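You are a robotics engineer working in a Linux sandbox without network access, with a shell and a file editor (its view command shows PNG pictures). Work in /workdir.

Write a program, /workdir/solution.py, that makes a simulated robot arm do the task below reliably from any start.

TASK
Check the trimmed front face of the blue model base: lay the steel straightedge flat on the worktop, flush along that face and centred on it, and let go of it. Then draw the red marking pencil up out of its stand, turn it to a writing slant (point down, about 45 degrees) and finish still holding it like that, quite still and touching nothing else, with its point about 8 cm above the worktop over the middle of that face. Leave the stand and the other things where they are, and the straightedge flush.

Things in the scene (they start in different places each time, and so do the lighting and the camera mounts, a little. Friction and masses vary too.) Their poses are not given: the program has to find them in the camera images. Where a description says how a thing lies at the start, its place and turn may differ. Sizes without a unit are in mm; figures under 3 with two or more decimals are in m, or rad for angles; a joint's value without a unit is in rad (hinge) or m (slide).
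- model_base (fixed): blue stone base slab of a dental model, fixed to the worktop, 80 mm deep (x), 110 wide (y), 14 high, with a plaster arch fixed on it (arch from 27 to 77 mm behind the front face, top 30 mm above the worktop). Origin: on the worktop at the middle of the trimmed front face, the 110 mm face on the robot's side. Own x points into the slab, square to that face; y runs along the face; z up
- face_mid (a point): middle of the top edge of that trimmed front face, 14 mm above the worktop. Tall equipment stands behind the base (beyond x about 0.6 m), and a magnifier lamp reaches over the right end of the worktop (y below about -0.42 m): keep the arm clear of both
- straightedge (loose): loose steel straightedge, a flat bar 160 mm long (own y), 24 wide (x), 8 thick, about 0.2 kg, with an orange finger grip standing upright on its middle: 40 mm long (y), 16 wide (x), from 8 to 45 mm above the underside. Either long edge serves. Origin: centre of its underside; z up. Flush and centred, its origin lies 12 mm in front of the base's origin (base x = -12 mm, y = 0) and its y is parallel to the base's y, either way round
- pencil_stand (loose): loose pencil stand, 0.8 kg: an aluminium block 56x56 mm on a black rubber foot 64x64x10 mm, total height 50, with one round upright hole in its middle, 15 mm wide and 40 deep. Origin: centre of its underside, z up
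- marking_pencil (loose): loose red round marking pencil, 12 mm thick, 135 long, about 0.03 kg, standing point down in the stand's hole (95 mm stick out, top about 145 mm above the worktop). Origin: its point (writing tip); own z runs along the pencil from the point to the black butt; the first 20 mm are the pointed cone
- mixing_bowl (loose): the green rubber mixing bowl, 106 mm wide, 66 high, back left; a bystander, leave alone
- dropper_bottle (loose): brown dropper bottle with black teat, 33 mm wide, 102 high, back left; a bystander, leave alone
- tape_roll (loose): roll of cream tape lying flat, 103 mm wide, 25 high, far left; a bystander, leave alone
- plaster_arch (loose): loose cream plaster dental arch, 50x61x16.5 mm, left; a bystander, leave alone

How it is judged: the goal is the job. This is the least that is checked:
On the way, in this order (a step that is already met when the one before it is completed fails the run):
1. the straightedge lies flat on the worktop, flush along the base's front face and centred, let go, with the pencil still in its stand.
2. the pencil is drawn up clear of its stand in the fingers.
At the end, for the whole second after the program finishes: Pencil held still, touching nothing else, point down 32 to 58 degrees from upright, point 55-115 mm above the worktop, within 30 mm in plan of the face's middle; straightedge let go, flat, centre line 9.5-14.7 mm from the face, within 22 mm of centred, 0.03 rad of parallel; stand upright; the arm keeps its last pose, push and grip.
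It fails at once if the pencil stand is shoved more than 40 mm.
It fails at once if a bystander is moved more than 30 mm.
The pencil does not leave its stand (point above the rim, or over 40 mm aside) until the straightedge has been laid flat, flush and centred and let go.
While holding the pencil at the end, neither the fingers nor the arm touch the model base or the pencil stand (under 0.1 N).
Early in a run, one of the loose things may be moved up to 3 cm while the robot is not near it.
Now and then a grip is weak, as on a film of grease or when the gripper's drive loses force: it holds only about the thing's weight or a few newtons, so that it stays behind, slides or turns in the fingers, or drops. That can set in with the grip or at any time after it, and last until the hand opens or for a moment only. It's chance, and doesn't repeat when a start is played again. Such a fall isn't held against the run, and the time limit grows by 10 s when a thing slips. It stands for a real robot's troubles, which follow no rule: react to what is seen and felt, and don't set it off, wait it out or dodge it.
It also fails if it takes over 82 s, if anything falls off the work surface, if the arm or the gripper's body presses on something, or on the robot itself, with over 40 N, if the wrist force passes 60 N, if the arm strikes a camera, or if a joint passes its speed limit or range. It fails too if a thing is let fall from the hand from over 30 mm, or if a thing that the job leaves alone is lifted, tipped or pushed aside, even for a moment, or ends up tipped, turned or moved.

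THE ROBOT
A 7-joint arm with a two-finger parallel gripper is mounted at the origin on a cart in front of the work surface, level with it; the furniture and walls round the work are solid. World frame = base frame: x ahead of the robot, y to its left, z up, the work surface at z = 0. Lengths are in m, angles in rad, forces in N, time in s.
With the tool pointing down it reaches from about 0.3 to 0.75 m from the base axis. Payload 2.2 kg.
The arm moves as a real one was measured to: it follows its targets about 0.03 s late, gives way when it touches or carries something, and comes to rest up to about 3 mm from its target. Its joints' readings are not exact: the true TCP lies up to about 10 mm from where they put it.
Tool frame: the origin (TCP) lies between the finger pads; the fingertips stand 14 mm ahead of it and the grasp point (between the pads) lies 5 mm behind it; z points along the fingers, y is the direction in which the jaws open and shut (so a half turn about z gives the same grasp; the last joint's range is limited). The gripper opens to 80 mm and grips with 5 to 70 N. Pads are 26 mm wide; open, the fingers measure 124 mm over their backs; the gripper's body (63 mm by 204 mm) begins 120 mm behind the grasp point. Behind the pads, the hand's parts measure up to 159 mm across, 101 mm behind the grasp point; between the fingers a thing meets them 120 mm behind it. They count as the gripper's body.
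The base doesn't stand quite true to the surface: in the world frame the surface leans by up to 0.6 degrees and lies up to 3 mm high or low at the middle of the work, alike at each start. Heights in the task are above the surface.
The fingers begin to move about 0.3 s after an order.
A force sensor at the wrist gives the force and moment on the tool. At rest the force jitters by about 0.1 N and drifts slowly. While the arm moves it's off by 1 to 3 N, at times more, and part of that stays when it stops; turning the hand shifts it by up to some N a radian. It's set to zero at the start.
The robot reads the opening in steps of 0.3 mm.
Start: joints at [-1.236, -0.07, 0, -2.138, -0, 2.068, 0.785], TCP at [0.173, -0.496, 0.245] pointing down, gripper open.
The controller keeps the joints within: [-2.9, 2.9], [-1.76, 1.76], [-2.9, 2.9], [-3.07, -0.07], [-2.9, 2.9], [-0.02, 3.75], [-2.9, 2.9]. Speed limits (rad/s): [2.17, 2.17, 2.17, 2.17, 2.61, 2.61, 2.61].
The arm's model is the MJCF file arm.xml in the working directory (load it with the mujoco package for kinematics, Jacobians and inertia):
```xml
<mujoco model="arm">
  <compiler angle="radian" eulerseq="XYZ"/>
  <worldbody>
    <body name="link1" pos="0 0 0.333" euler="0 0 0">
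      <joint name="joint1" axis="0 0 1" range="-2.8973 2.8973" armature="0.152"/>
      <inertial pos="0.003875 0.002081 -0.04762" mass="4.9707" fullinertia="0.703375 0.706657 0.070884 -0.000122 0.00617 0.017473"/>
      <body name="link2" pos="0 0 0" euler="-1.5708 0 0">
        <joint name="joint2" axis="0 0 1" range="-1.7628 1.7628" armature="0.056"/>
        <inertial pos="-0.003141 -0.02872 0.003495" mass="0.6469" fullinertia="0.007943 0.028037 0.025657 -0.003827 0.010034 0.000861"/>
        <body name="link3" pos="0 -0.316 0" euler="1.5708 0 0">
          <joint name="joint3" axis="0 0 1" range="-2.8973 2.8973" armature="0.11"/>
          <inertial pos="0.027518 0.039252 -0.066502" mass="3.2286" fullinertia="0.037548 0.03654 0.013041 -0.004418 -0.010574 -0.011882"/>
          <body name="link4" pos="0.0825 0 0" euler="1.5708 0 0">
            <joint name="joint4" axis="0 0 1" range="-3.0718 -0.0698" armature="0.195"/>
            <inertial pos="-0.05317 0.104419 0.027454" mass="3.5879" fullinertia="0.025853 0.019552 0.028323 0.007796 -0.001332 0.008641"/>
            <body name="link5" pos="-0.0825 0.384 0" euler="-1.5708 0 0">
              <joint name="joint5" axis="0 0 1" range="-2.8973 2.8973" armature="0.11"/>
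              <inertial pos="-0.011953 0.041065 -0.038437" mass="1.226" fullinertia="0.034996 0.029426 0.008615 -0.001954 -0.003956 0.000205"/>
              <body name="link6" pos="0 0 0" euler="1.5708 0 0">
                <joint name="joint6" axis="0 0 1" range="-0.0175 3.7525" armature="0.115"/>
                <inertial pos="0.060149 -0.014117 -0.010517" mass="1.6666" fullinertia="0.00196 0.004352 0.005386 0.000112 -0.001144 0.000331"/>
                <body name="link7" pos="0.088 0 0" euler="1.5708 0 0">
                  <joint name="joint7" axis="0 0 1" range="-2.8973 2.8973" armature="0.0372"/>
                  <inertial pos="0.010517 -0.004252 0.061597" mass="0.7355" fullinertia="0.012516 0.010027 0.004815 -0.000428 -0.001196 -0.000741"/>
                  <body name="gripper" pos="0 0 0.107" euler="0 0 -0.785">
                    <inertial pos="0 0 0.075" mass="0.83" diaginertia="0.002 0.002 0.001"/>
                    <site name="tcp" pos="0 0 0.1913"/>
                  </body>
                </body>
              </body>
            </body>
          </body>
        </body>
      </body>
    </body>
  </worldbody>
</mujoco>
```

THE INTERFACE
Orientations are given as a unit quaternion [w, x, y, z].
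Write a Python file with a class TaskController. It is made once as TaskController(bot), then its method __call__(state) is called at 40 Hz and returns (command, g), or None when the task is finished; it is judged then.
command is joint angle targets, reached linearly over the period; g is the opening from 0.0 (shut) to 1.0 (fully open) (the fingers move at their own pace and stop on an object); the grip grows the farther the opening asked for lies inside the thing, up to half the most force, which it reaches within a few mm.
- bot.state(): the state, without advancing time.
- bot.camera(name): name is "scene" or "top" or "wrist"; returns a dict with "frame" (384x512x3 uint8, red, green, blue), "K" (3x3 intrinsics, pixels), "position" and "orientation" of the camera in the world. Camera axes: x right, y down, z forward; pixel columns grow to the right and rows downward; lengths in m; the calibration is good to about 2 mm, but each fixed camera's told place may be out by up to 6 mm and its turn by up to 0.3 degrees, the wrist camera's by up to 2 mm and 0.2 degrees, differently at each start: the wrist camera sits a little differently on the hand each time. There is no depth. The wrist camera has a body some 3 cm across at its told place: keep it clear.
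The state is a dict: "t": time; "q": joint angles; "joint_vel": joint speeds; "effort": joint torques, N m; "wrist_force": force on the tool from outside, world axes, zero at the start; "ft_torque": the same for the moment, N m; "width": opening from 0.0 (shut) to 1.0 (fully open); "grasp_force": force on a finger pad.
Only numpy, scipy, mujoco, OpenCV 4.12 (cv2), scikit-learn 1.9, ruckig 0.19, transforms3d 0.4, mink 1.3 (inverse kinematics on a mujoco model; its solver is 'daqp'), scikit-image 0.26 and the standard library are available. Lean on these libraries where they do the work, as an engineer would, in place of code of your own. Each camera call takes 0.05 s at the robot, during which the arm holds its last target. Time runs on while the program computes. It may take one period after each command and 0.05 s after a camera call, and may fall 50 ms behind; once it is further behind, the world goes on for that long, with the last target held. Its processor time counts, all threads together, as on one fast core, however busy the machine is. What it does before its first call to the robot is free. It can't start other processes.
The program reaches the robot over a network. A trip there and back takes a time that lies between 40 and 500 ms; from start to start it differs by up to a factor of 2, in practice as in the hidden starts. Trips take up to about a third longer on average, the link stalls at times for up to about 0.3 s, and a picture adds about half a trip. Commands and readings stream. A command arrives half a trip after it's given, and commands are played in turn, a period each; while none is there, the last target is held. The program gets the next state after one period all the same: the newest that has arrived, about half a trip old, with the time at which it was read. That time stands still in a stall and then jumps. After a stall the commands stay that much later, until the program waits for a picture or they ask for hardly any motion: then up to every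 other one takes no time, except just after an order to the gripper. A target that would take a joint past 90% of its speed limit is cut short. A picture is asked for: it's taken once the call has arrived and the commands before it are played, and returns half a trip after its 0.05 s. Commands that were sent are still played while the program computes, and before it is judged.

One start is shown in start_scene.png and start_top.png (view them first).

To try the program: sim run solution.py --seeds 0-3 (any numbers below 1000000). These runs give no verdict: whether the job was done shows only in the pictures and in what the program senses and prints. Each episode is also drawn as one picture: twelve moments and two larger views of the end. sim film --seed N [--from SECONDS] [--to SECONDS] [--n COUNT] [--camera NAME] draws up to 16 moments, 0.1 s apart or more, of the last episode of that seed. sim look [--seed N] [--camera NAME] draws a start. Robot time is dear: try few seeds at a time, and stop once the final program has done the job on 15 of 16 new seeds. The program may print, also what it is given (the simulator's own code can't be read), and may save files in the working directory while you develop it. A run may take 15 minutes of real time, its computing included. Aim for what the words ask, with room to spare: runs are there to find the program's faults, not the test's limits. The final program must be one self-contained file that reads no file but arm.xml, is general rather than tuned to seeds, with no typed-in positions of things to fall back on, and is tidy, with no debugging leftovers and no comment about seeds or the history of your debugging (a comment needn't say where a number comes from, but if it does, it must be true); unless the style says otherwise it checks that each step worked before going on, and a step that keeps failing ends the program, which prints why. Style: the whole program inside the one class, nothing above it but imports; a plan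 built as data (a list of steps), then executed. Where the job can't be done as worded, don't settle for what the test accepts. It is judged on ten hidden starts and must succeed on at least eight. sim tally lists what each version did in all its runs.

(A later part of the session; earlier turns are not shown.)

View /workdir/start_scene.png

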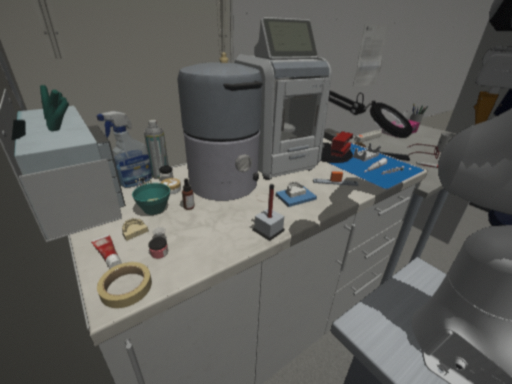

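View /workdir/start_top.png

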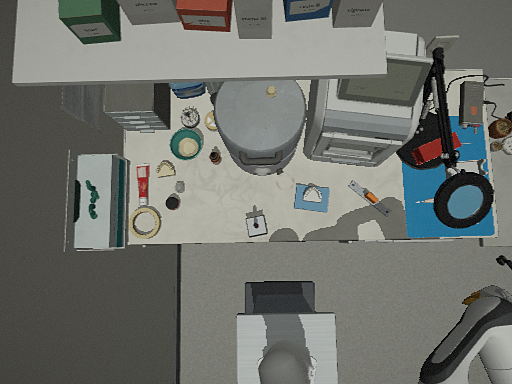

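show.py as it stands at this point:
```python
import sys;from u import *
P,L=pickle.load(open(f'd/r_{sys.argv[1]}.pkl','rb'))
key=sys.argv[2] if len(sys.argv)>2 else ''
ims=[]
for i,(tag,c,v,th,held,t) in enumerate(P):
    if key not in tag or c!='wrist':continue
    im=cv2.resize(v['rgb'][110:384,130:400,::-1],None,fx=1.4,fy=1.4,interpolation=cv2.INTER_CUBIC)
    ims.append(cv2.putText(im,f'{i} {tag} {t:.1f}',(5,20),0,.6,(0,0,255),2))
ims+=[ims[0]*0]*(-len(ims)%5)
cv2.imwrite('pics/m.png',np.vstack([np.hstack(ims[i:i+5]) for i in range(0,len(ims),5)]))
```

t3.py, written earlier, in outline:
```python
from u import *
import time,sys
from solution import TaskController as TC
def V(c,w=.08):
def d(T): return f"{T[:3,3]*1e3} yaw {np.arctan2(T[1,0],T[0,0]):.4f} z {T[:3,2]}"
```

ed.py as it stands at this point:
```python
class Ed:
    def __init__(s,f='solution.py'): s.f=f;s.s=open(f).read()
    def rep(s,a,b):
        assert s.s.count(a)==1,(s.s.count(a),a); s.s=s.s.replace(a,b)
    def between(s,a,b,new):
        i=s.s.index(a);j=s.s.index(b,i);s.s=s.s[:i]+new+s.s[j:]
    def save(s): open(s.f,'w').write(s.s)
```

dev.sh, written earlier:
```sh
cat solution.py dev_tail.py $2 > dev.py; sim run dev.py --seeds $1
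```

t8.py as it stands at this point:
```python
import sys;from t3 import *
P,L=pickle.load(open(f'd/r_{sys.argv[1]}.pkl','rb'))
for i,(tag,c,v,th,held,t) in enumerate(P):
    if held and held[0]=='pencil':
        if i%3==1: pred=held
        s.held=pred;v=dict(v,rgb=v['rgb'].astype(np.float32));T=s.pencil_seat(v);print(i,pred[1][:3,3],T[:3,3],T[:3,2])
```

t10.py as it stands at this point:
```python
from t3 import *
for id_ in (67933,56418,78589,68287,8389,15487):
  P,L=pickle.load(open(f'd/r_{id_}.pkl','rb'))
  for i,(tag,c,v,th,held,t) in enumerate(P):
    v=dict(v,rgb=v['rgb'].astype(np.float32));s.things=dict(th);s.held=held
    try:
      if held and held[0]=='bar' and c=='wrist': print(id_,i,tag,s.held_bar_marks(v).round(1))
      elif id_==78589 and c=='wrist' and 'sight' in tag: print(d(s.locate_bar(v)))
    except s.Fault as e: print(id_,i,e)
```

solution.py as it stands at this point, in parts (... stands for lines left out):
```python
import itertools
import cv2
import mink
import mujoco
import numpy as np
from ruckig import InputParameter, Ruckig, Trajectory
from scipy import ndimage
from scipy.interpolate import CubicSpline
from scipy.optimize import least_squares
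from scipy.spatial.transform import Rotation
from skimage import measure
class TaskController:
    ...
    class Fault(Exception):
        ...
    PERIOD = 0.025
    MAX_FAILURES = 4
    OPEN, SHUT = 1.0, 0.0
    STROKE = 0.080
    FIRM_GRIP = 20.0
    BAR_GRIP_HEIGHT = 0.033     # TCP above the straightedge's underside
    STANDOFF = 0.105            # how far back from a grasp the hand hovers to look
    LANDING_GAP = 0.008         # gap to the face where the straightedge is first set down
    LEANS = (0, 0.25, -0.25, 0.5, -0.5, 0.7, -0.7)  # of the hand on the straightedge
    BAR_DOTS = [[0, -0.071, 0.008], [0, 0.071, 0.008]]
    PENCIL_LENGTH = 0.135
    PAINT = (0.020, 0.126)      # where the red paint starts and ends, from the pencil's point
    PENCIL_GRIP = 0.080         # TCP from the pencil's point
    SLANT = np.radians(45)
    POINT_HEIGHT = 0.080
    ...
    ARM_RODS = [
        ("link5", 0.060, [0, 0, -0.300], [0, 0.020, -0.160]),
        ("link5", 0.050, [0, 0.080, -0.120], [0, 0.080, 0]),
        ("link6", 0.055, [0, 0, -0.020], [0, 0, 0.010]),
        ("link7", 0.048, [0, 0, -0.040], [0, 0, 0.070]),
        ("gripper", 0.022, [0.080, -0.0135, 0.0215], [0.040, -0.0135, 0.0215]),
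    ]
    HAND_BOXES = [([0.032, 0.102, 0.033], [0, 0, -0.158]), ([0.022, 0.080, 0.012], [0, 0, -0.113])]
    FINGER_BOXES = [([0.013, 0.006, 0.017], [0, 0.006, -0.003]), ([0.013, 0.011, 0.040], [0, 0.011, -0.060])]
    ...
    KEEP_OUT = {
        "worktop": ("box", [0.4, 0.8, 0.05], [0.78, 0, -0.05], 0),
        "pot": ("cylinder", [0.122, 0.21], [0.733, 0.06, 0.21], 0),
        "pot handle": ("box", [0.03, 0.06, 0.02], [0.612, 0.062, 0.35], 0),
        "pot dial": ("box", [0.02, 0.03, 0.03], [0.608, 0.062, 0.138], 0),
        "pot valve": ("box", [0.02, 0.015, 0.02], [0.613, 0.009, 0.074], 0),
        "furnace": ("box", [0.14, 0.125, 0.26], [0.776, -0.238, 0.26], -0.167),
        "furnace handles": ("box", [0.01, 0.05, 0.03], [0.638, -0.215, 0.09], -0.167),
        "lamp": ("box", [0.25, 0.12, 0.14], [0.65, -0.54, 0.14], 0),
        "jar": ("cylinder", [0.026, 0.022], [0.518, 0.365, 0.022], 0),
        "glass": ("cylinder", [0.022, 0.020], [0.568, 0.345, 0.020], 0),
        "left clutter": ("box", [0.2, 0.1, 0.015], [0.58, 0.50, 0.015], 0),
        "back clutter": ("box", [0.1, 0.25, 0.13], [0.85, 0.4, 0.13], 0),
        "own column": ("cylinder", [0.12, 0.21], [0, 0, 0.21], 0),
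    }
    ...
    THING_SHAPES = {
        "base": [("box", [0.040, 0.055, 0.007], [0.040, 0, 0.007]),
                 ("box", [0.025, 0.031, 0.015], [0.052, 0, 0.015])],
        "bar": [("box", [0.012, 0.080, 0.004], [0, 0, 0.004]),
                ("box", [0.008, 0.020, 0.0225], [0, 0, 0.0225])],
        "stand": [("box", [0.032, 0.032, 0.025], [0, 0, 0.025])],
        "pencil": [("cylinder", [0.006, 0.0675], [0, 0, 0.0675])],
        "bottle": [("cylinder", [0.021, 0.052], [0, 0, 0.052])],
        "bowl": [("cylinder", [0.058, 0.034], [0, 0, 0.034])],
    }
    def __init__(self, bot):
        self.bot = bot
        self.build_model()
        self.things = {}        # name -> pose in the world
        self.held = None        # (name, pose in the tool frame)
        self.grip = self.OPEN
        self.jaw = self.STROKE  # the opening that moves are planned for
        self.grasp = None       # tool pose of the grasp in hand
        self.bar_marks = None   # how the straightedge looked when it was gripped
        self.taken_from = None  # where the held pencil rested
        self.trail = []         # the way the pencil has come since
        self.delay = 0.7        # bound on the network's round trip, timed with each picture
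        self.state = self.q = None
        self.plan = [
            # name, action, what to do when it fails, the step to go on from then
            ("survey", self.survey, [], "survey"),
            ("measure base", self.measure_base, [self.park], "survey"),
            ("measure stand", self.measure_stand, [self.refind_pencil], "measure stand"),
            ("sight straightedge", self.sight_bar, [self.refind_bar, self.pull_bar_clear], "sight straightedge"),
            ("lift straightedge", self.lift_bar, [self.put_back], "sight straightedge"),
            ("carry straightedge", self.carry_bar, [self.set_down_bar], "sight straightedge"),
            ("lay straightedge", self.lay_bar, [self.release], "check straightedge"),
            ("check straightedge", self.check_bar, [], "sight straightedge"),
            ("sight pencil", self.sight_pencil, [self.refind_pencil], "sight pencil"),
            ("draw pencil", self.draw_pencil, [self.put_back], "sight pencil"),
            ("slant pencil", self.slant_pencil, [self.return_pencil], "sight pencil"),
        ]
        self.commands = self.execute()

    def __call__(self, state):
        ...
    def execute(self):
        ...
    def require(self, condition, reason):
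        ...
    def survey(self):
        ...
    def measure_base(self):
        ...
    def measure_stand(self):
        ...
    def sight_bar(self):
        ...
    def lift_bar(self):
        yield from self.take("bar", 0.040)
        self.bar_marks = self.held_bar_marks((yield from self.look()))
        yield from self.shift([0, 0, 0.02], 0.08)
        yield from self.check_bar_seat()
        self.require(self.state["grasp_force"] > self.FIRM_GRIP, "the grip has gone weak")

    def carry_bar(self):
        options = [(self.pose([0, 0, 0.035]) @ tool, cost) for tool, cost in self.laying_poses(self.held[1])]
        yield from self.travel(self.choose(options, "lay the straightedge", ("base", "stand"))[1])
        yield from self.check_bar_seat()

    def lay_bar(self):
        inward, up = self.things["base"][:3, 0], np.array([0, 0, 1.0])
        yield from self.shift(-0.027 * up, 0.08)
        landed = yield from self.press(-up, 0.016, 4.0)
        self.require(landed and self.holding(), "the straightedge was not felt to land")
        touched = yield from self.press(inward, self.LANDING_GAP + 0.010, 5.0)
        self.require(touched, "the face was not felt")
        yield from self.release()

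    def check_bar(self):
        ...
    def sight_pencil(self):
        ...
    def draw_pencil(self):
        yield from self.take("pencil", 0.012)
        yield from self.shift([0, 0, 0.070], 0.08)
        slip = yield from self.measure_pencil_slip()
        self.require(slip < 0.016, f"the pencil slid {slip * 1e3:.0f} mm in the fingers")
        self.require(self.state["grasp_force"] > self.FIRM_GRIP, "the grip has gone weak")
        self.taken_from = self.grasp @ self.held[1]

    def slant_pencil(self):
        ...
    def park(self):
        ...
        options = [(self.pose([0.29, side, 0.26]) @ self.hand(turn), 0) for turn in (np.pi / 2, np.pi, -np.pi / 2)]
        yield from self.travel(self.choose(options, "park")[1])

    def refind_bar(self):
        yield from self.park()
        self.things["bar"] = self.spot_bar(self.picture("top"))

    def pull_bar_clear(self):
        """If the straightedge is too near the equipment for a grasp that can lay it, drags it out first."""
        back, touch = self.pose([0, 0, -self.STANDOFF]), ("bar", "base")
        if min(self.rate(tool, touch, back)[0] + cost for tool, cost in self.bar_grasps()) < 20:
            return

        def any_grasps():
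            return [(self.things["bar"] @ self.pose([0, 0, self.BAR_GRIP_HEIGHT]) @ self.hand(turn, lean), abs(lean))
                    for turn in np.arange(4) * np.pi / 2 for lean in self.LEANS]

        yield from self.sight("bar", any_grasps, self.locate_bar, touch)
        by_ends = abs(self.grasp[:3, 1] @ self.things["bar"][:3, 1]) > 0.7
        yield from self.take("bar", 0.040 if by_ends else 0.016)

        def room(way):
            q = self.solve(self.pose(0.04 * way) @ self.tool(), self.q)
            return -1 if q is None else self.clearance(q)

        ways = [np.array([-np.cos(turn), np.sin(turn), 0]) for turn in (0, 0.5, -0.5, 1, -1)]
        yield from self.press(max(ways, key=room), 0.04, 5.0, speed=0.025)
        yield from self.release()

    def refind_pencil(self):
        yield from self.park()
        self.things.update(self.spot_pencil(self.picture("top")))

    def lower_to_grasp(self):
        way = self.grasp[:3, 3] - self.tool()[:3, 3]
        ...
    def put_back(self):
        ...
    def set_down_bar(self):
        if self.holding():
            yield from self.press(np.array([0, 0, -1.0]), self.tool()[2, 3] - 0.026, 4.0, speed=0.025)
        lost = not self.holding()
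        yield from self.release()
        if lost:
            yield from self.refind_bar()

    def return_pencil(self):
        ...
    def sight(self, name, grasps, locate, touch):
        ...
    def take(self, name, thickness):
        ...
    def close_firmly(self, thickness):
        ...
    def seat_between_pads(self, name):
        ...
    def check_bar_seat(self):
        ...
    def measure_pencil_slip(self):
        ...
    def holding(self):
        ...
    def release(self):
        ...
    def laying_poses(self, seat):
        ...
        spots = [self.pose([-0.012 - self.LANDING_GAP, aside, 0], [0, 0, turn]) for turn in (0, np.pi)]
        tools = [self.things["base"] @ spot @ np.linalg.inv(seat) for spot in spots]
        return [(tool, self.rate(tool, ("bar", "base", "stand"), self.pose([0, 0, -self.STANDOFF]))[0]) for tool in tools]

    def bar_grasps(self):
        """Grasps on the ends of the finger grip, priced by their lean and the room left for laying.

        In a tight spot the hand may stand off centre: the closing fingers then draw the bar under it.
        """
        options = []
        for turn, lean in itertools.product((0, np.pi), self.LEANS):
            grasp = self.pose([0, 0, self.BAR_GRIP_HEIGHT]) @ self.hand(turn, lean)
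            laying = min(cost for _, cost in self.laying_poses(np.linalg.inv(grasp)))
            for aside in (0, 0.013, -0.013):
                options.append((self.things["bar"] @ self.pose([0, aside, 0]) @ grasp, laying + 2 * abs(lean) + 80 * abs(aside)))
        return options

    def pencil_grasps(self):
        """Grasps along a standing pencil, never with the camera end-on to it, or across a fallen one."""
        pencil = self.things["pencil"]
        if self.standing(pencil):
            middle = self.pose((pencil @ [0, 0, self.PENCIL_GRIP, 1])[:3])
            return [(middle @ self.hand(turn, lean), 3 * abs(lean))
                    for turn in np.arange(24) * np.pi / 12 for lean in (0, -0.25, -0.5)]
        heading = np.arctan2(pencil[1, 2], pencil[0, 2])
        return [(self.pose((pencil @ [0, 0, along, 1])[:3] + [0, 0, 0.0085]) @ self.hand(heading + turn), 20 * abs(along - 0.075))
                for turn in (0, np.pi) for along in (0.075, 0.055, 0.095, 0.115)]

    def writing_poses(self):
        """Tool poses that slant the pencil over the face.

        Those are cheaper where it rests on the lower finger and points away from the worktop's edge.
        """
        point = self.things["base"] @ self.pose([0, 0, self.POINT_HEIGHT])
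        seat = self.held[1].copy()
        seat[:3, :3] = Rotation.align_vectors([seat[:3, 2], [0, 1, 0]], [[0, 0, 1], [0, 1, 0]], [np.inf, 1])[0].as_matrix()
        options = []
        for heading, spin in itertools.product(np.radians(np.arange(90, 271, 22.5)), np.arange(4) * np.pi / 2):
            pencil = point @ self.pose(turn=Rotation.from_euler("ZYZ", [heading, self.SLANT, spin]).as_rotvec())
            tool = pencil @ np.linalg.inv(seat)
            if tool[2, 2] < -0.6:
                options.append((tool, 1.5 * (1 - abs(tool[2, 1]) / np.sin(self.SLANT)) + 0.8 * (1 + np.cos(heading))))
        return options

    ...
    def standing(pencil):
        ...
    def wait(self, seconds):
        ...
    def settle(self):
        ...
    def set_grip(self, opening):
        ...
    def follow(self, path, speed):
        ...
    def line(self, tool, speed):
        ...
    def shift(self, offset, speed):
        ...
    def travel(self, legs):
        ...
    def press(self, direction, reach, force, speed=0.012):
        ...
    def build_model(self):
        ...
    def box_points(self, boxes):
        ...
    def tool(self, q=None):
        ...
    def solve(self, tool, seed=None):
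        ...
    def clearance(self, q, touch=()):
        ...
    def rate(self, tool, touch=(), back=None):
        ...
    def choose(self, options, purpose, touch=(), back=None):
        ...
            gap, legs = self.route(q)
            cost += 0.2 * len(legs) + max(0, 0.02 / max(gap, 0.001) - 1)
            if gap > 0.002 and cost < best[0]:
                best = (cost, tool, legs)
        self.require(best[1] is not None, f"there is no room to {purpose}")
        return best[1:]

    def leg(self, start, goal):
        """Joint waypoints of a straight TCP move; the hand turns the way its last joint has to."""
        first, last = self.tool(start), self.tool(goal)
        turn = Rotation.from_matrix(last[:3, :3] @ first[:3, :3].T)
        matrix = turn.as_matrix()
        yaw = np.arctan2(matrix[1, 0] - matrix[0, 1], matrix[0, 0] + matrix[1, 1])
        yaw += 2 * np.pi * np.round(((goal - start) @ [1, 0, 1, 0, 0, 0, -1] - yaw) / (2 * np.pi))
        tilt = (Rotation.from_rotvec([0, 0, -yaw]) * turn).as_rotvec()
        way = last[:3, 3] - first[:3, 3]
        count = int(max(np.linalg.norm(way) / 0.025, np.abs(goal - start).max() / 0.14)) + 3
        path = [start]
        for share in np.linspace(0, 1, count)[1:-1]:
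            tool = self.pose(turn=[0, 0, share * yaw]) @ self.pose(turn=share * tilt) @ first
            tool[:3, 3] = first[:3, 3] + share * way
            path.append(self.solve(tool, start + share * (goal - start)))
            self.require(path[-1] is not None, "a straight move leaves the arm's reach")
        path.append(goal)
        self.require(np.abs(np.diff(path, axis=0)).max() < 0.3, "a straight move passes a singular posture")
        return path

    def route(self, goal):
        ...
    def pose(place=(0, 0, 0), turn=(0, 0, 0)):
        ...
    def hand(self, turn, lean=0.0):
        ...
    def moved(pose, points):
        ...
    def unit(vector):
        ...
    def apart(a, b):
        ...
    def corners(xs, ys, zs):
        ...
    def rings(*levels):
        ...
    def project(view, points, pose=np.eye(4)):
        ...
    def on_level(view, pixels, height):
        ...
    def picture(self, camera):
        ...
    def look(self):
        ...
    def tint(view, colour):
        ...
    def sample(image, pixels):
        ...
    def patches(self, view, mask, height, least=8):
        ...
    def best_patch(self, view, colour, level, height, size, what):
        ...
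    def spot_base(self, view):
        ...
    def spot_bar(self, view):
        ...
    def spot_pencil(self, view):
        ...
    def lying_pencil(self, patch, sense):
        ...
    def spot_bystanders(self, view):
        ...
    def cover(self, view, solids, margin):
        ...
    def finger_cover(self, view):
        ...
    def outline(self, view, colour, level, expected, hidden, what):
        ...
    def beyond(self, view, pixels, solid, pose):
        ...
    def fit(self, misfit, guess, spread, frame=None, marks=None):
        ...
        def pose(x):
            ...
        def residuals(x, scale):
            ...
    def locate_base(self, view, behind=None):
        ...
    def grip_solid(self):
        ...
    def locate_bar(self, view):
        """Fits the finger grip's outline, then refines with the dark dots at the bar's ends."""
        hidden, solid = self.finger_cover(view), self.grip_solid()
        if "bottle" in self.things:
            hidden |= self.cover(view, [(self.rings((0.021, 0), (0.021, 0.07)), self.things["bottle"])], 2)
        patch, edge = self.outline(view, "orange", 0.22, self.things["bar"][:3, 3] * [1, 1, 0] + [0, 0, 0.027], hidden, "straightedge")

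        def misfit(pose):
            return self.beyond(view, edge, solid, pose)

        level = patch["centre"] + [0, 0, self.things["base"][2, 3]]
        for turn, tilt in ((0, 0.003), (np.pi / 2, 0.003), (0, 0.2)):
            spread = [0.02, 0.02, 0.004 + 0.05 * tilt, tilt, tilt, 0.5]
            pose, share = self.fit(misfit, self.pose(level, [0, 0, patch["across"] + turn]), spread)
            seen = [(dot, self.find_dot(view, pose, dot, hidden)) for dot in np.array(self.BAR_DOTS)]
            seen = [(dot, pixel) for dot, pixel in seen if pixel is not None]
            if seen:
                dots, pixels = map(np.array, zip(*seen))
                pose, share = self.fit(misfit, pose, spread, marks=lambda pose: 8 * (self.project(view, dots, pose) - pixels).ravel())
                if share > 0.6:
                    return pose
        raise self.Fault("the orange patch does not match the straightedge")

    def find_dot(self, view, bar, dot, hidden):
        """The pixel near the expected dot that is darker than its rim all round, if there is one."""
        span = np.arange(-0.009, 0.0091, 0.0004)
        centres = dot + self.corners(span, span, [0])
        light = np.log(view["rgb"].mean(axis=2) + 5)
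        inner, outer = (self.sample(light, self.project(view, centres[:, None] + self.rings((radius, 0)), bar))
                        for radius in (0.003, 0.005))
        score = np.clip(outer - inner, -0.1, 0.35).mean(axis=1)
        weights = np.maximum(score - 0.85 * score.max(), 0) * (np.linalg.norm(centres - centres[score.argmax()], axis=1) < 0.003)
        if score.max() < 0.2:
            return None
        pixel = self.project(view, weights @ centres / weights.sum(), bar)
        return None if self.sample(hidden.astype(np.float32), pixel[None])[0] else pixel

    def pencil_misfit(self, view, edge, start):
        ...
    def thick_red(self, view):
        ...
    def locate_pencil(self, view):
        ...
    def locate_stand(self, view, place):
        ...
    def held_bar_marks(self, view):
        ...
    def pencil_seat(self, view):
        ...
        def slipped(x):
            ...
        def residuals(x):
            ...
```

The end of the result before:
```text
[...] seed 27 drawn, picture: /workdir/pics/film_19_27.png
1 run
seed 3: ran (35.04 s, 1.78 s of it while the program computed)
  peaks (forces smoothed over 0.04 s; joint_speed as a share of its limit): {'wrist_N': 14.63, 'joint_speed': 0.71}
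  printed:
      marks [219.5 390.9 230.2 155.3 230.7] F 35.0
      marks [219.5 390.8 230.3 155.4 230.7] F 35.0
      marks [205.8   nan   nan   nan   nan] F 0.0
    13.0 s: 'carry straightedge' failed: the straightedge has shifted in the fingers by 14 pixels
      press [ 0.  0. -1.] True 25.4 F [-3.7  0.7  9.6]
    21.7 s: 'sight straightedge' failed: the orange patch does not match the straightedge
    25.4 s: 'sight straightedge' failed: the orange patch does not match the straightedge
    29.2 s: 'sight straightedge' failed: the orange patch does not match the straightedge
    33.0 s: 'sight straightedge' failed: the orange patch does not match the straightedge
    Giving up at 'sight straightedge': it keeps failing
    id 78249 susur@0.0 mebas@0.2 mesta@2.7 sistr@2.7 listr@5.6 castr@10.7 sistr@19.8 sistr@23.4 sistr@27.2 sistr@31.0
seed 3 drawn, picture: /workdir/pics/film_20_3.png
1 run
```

```bash
cd /workdir; python show.py 78249; python -c "
from t3 import *
np.set_printoptions(precision=2)
P,L=pickle.load(open('d/r_97950.pkl','rb'))
p=[p for p in P if p[0].startswith('lift')][1];s.things=p[3];s.held=p[4];s.jaw=.04
s.q=[q for t,st,q in L if t.startswith('carry')][0];print(s.q,s.clearance(s.q))
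ol=s.leg
def leg(a,b):
  try: r=ol(a,b);print('  leg ok',min(s.clearance(q) for q in r));return r
  except s.Fault as e: print('  ',a,b,e);raise
s.leg=leg
for T,c in s.laying_poses(s.held[1]):
  r=s.rate(s.pose([0,0,.035])@T,('base','stand'));print(c,r, r[1] is not None and s.route(r[1])[0])
"
```

View /workdir/pics/m.png

```text
[-0.51  0.46  0.05 -2.03  0.12  2.73 -2.75] 0.001931590335429877
inf (inf, None) False
  leg ok 0.0
  leg ok 0.0
0.0003183844528028934 (np.float64(0.00020758901548409287), array([-0.25,  0.2 , -0.01, -2.27, -0.1 ,  2.23,  0.52])) 0.0
```

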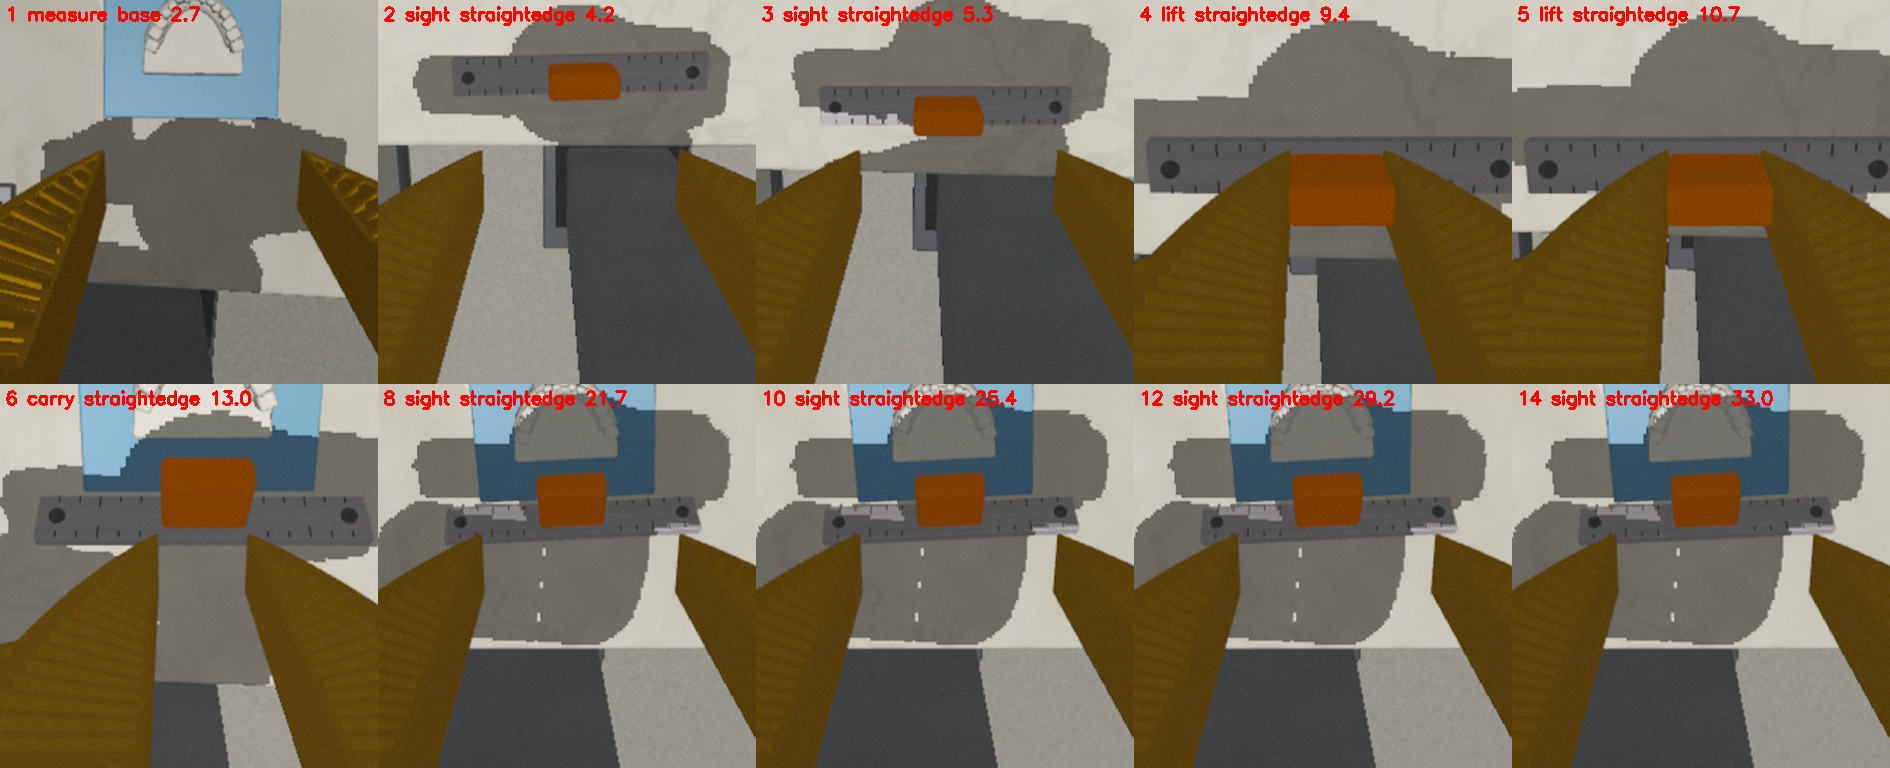

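```bash
cd /workdir; python - <<'E'
from ed import Ed
e=Ed()
e.rep('''    def carry_bar(self):
''','''    def carry_bar(self):
        if self.clearance(self.q, ("base",)) < 0.012:
            yield from self.shift(self.way_out(0.03), 0.08)
''')
e.between('''
        def room(way):''','        yield from self.release()','''        yield from self.press(self.way_out(0.04) / 0.04, 0.04, 5.0, speed=0.025)
''')
e.rep('''    def leg(self''','''    def way_out(self, distance):
        """The level step of the given length, not towards the equipment, that gains the most room."""
        def room(step):
            q = self.solve(self.pose(step) @ self.tool(), self.q)
            return -1 if q is None else self.clearance(q)

        return max((distance * np.array([-np.cos(turn), np.sin(turn), 0]) for turn in (0, 0.5, -0.5, 1, -1, 1.6, -1.6)), key=room)

    def leg(self''')
e.between('        options = []\n        for turn, lean in itertools.product((0, np.pi), self.LEANS)','    def pencil_grasps','''        bar, options = self.things["bar"], []
        floor = self.moved(bar, self.grip_solid())[:, 2].min() + 0.002
        fingertips = self.corners([-0.013, 0.013], [0], [0.014])
        for turn, lean in itertools.product((0, np.pi), self.LEANS):
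            tool = bar @ self.pose([0, 0, self.BAR_GRIP_HEIGHT]) @ self.hand(turn, lean)
            if tool[2, 2] > -0.5:
                continue
            tool[2, 3] += max(0, floor - self.moved(tool, fingertips)[:, 2].min())
            cost = min(cost for _, cost in self.laying_poses(np.linalg.inv(tool) @ bar))
            cost += abs(lean) + np.arccos(min(1, -tool[2, 2]))
            options += [(self.pose(aside * bar[:3, 1]) @ tool, cost + 80 * abs(aside)) for aside in (0, 0.013, -0.013)]
        return options

''')
e.rep('''        In a tight spot the hand may stand off centre: the closing fingers then draw the bar under it.
''','''        In a tight spot the hand may stand off centre: the closing fingers then draw the bar under it.
        A bar that has tipped over is gripped as low as the worktop allows and rights itself on the way.
''')
e.between('''            return [(middle @ self.hand(turn, lean), 3''','        heading = np.arctan2(pencil','''            options = [(middle @ self.hand(turn, lean), 3 * abs(lean))
                       for turn in np.arange(24) * np.pi / 12 for lean in (0, -0.25, -0.5)]
            drawn = self.pose([0, 0, self.DRAW])
            return [(tool, cost + 0.5 * self.rate(drawn @ tool, ("pencil", "stand"))[0]) for tool, cost in options]
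''')
e.rep('self.shift([0, 0, 0.070], 0.08)','self.shift([0, 0, self.DRAW], 0.08)')
e.rep('    SLANT =','    DRAW = 0.070                # rise that takes the point clear of the stand\n    SLANT =')
e.between('        level = patch["centre"] + [0, 0, self.things["base"][2, 3]]','    def find_dot','''        def attempt(turn, roll, leeway):
            rolled = self.pose(turn=[0, 0, patch["across"] + turn]) @ self.pose(turn=[0, roll, 0])
            place = patch["centre"] - 0.027 * rolled[:3, 2] * [1, 1, 0] + [0, 0, level + 0.012 * abs(np.sin(roll))]
            spread = [0.02, 0.02, 0.004, leeway, leeway, 0.5]
            pose, share = self.fit(misfit, self.pose(place) @ rolled, spread)
            seen = [(dot, self.find_dot(view, pose, dot, hidden)) for dot in np.array(self.BAR_DOTS)]
            seen = [(dot, pixel) for dot, pixel in seen if pixel is not None]
            if seen:
                dots, pixels = map(np.array, zip(*seen))
                pose, share = self.fit(misfit, pose, spread, marks=lambda pose: 8 * (self.project(view, dots, pose) - pixels).ravel())
            return pose, share, len(seen)

        level = self.things["base"][2, 3]
        pose, share, dots = attempt(0, 0, 0.003)
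        if share > 0.7 and dots:
            return pose
        tipped = [attempt(turn, roll, 0.2) for turn in (0, np.pi / 2) for roll in (0, 0.8, -0.8, 1.6, -1.6)]
        pose, share, _ = max(tipped, key=lambda fit: fit[1] + 0.2 * fit[2] + self.bar_edge_strength(view, fit[0]))
        self.require(share > 0.6, "the orange patch does not match the straightedge")
        return pose

    def bar_edge_strength(self, view, bar):
        """How much of the steel bar's silhouette lies on edges in the picture, from 0 to 1."""
        slab = self.corners([-0.012, 0.012], [-0.080, 0.080], [0, 0.008])
        rim = self.cover(view, [(slab, bar)], 2) & ~ndimage.binary_erosion(self.cover(view, [(slab, bar)], 0), iterations=2)
        rim &= ~self.cover(view, [(self.grip_solid(), bar)], 5)
        slope = ndimage.gaussian_gradient_magnitude(np.log(view["rgb"][..., 0] + 10), 1)
        return np.clip(slope[rim] / 0.03, 0, 1).mean()

''')
e.rep("then refines with the dark dots at the bar's ends.","refined by the dark dots at the bar's ends: flat, or else tipped.")
e.rep('''        if min(self.rate(tool, touch, back)[0] + cost for tool, cost in self.bar_grasps()) < 20:''','''        if any(cost + self.rate(tool, touch, back)[0] < 20 for tool, cost in self.bar_grasps()):''')
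e.save()
E
cat > t13.py <<'E'
import sys;from t3 import *
s.fit=of
P,L=pickle.load(open(f'd/r_{sys.argv[1]}.pkl','rb'))
for i,(tag,c,v,th,held,t) in enumerate(P):
    if tag!='sight straightedge' or c!='wrist':continue
    v=dict(v,rgb=v['rgb'].astype(np.float32));s.things=dict(th);s.held=None;t=time.time()
    T=s.things['bar']=s.locate_bar(v);print(i,d(T),'%.2f'%(time.time()-t),s.bar_edge_strength(v,T))
s.q=L[-1][2];G,_=s.choose(s.bar_grasps(),'',('bar','base'),s.pose([0,0,-.105]));print(d(G))
E
OMP_NUM_THREADS=1 python t13.py 78249;  OMP_NUM_THREADS=1 OPENBLAS_NUM_THREADS=1 python mock.py 4
```

```text
2 [433.0302 145.7998   0.794 ] yaw 0.0102 z [ 0.0123 -0.0009  0.9999] 0.07 0.858656
3 [432.8394 145.9029   0.8677] yaw 0.0104 z [ 0.0109 -0.0016  0.9999] 0.04 0.8309928
8 [480.0833 -50.14     9.0618] yaw 0.0351 z [0.7504 0.025  0.6605] 0.44 0.88611245
10 [480.0592 -50.1661   8.9639] yaw 0.0347 z [0.7505 0.0256 0.6604] 0.46 0.8836959
12 [480.0619 -50.1668   9.    ] yaw 0.0351 z [0.7507 0.0258 0.6602] 0.48 0.8858534
14 [480.0749 -50.1384   9.0879] yaw 0.0370 z [0.7506 0.0252 0.6602] 0.48 0.88505304
10/110 ok t58 cpu1.5 v0.70 a7 c20@13 lim0.35 5.8 s: 'sight straightedge' failed: there is no room to grasp the bar
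17/217 ok t41 cpu1.9 v0.69 a8 c5@24 lim0.37 
22/122 ok t37 cpu1.3 v0.69 a5 c3@8 lim0.33 
34/134 ok t53 cpu1.4 v0.64 a6 c13@3 lim0.30 3.5 s: 'sight straightedge' failed: there is no room to grasp the bar
34/234 ok t37 cpu1.2 v0.64 a6 c4@6 lim0.30 
36/336 ok t50 cpu1.0 v0.69 a5 c21@11 lim0.27 3.2 s: 'sight straightedge' failed: there is no room to grasp the bar
160 160 time mean/max 38.078128954017856 57.973489802998046
Traceback (most recent call last):
  File "/workdir/t13.py", line 8, in <module>
    s.q=L[-1][2];G,_=s.choose(s.bar_grasps(),'',('bar','base'),s.pose([0,0,-.105]));print(d(G))
                     ~~~~~~~~^^^^^^^^^^^^^^^^^^^^^^^^^^^^^^^^^^^^^^^^^^^^^^^^^^^^^^
  File "/workdir/solution.py", line 638, in choose
    self.require(best[1] is not None, f"there is no room to {purpose}")
    ~~~~~~~~~~~~^^^^^^^^^^^^^^^^^^^^^^^^^^^^^^^^^^^^^^^^^^^^^^^^^^^^^^^
  File "/workdir/solution.py", line 143, in require
    raise self.Fault(reason)
solution.TaskController.Fault: there is no room to
```

```bash
cd /workdir; python - <<'E'
from ed import Ed
e=Ed()
e.rep('[self.refind_bar, self.pull_bar_clear]','[self.recover_bar]')
e.between('    def pull_bar_clear','    def refind_pencil','''    def recover_bar(self):
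        """Looks for the straightedge again, or shifts it if the trouble is how it lies."""
        back = self.pose([0, 0, -self.STANDOFF])
        if any(cost + self.rate(tool, ("bar", "base"), back)[0] < 20 for tool, cost in self.bar_grasps()):
            yield from self.refind_bar()
        else:
            yield from self.resettle_bar()

    def resettle_bar(self):
        """Takes a tipped or hemmed-in straightedge by any grasp and stands it where there is more room."""
        yield from self.sight("bar", self.rescue_grasps, self.locate_bar, ("bar", "base"))
        by_ends = abs(self.grasp[:3, 1] @ self.things["bar"][:3, 1]) > 0.7
        yield from self.take("bar", 0.040 if by_ends else 0.016)
        yield from self.shift([0, 0, 0.016], 0.08)
        yield from self.shift(self.way_out(0.04), 0.08)
        tool = self.tool()
        righting = Rotation.align_vectors([[0, 0, 1]], [(tool @ self.held[1])[:3, 2]])[0].as_rotvec()
        options = []
        for share in (1, 0.8, 0.6):
            righted = self.pose(turn=share * righting) @ tool
            righted[:3, 3] = [*tool[:2, 3], 0.055]
            options.append((righted, 15 * (1 - share)))
        yield from self.travel(self.choose(options, "right the straightedge", ("base",))[1])
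        yield from self.set_down_bar()

''')
e.between('        A bar that has tipped over is gripped','    def pencil_grasps','''        """
        bar, options = self.things["bar"], []
        if bar[2, 2] < 0.96:
            return options
        for turn, lean in itertools.product((0, np.pi), self.LEANS):
            grasp = self.pose([0, 0, self.BAR_GRIP_HEIGHT]) @ self.hand(turn, lean)
            cost = 2 * abs(lean) + min(cost for _, cost in self.laying_poses(np.linalg.inv(grasp)))
            options += [(bar @ self.pose([0, aside, 0]) @ grasp, cost + 80 * abs(aside)) for aside in (0, 0.013, -0.013)]
        return options

    def rescue_grasps(self):
        """Grasps on the finger grip however the straightedge lies, with the fingertips above the worktop."""
        bar = self.things["bar"]
        heading = np.arctan2(bar[0, 1], -bar[1, 1])
        options = []
        for turn, lean in itertools.product(np.arange(0, 4, 1 if bar[2, 2] > 0.96 else 2) * np.pi / 2, self.LEANS):
            tool = self.pose((bar @ [0, 0, 0.030, 1])[:3]) @ self.hand(heading + turn, lean)
            tool[2, 3] = max(tool[2, 3], self.things["base"][2, 3] + 0.003 + 0.014 * np.cos(lean) + 0.013 * np.sin(abs(lean)))
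            options.append((tool, abs(lean) + 2 * (1 + tool[:3, 2] @ bar[:3, 2])))
        return options

''')
e.rep('self.tool()[2, 3] - 0.026, 4.0','self.tool()[2, 3] - 0.022, 4.0')
e.save()
E
OMP_NUM_THREADS=1 OPENBLAS_NUM_THREADS=1 python mock.py 4;  sh dev.sh 38; sh dev.sh 3 inj_drop.py
```

```text
10/110 FAIL t53 cpu1.3 v0.69 a5 c20@15 lim0.44 5.8 s: 'sight straightedge' failed: there is no room to grasp the bar | 27.7 s: 'lift straightedge' failed: the fingers closed to 10 mm | 35.0 s: 'lift straightedge' failed: the fingers closed to 10 mm | 42.3 s: 'lift straightedge' failed: the fingers closed to 10 mm | 49.6 s: 'lift
17/217 ok t41 cpu1.9 v0.69 a8 c5@24 lim0.37 
22/122 ok t37 cpu1.2 v0.69 a5 c3@8 lim0.33 
34/134 ok t54 cpu1.4 v0.69 a6 c13@3 lim0.30 3.5 s: 'sight straightedge' failed: there is no room to grasp the bar
34/234 ok t37 cpu1.2 v0.64 a6 c4@6 lim0.30 
36/336 ok t51 cpu0.9 v0.69 a5 c21@9 lim0.33 3.2 s: 'sight straightedge' failed: there is no room to grasp the bar
159 160 time mean/max 38.05021534349911 53.662801060998284
seed 38: ran (71.15 s, 2.76 s of it while the program computed)
  peaks (forces smoothed over 0.04 s; joint_speed as a share of its limit): {'wrist_N': 11.67, 'joint_speed': 0.81}
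  printed:
      marks [211.8 155.6 221.  393.4 220.6] F 35.1
      marks [211.8 155.5 221.1 393.2 220.8] F 35.0
      marks [212.2 155.4 221.5 393.2 221.1] F 35.0
      press [-0. -0. -1.] True 6.9 F [-0.6  0.6  2.9]
      press [ 1.   0.1 -0. ] True 8.7 F [-2.2 -0.7  1.6]
    27.3 s: straightedge flush: gap 0.5 mm, off centre 0.0 mm, skew 0.003 rad
    32.1 s: 'sight pencil' failed: the pencil is not in the wrist camera's view
    35.6 s: 'sight pencil' failed: the red patch does not match the pencil
      slip pencil 23.0 [19.  0. 77.] [37.  0. 91.] w 6.8 F 35.0
    45.3 s: 'draw pencil' failed: the pencil slid 23 mm in the fingers
      press [ 0.  0. -1.] False 70.0 F [ 1.2 -0.3  0.1]
    51.5 s: 'sight pencil' failed: the red patch does not match the pencil
      slip pencil 8.4 [ 0.  0. 79.] [ 8. -0. 77.] w 9.2 F 35.0
      slip pencil 5.4 [ 8. -0. 77.] [ 7.  0. 82.] w 9.2 F 35.0
      slip pencil 1.0 [ 7.  0. 82.] [ 6.  0. 81.] w 9.2 F 35.0
    69.4 s: done
    id 97950 susur@0.0 mebas@0.2 mesta@2.4 sistr@2.4 listr@9.6 castr@14.4 lastr@19.7 chstr@26.9 sipen@27.3 sipen@33.7 sipen@37.2 drpen@40.1 sipen@50.6 sipen@53.3 drpen@56.1 slpen@61.2
    final [-1.8073  0.803  79.435 ] 44.80031589004976 q [-0.73 -0.2   0.01 -2.74  1.24  2.34  0.15]
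seed 38 drawn, picture: /workdir/pics/film_21_38.png
1 run
seed 3: ran (84.43 s, 2.82 s of it while the program computed)
  peaks (forces smoothed over 0.04 s; joint_speed as a share of its limit): {'wrist_N': 48.41, 'joint_speed': 0.73}
  printed:
    9.1 s: the grip is only 2.9 N, gripping afresh
      marks [219.3 390.9 230.1 155.2 230.6] F 35.0
      marks [217.8 389.2 228.5 156.5 228.9] F 35.0
      marks [205.5   nan   nan   nan   nan] F 0.0
    14.8 s: 'carry straightedge' failed: the straightedge has shifted in the fingers by 14 pixels
      press [ 0.  0. -1.] True 6.6 F [-1.6 -0.1  6.1]
      marks [219.5 390.9 230.3 155.4 230.5] F 35.0
      marks [219.5 390.9 230.2 155.4 230.5] F 35.0
      marks [219.5 390.9 230.2 155.3 230.5] F 35.0
      press [-0. -0. -1.] True 1.6 F [-10.2   1.9  44.6]
    33.2 s: 'lay straightedge' failed: the straightedge was not felt to land
    36.5 s: 'check straightedge' failed: gap 8.0 mm, off centre -7.7 mm, skew 0.026 rad
      marks [219.3 391.1 230.2 155.3 230.4] F 35.0
      marks [219.3 391.2 230.2 155.3 230.3] F 35.0
      marks [219.3 391.1 230.3 155.3 230.4] F 35.0
      press [-0. -0. -1.] True 8.8 F [-1.4  0.1  4.9]
      press [ 1.  0. -0.] True 8.7 F [-3.6 -1.5  4.7]
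    52.2 s: straightedge flush: gap 1.2 mm, off centre -0.2 mm, skew 0.000 rad
      slip pencil 2.7 [ 0.  0. 79.] [ 0. -0. 76.] w 7.8 F 35.0
    65.1 s: 'slant pencil' failed: the pencil is no longer in the fingers
    71.6 s: 'sight pencil' failed: the red patch does not match the pencil
    75.3 s: 'sight pencil' failed: the pencil is not in the wrist camera's view
    78.7 s: 'sight pencil' failed: the pencil is not in the wrist camera's view
    82.5 s: 'sight pencil' failed: the pencil is not in the wrist camera's view
    Giving up at 'sight pencil': it keeps failing
    id 78249 susur@0.0 mebas@0.2 mesta@2.6 sistr@2.6 listr@5.6 castr@12.5 sistr@20.8 listr@23.4 castr@28.4 lastr@29.7 chstr@36.0 sistr@36.5 listr@37.7 castr@42.8 lastr@44.1 chstr@51.7 sipen@52.2 drpen@56.2 slpen@61.6 sipen@69.3 sipen@73.4 sipen@76.7 sipen@80.1
seed 3 drawn, picture: /workdir/pics/film_22_3.png
1 run
```

```bash
cd /workdir; python -c "
from t3 import *
ims=[]
for id_ in (97950,78249):
  P,L=pickle.load(open(f'd/r_{id_}.pkl','rb'))
  for i,p in enumerate(P):
    if 'pencil' in p[0] and (id_==97950 and p[1]=='wrist' and i<14 or id_==78249 and 65<p[5]<76):
      ims.append(cv2.putText(p[2]['rgb'][...,::-1].copy(),f'{i} {p[0]} {p[5]:.1f}',(5,20),0,.7,(0,0,255),2));print(i,d(p[3]['pencil']))
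ims+=[ims[0]*0]*(-len(ims)%4)
cv2.imwrite('pics/m.png',np.vstack([np.hstack(ims[i:i+4]) for i in range(0,len(ims),4)]))
"
```

View /workdir/pics/m.png

```text
8 [584.4006 208.5224  10.4123] yaw 0.0000 z [0. 0. 1.]
10 [591. 219.  10.] yaw 0.0000 z [0. 0. 1.]
12 [591. 219.  10.] yaw 0.0000 z [0. 0. 1.]
13 [605.4663 190.802   10.4413] yaw -0.0005 z [-0.0502 -0.0197  0.9985]
20 [ 526.989  -295.0704   10.4674] yaw -0.0002 z [0.0091 0.0422 0.9991]
21 [ 526.989  -295.0704   10.4674] yaw -0.0002 z [0.0091 0.0422 0.9991]
22 [522. 333.  10.] yaw 0.0000 z [0. 0. 1.]
23 [522. 333.  10.] yaw 0.0000 z [0. 0. 1.]
24 [606. 210.  10.] yaw 0.0000 z [0. 0. 1.]
```

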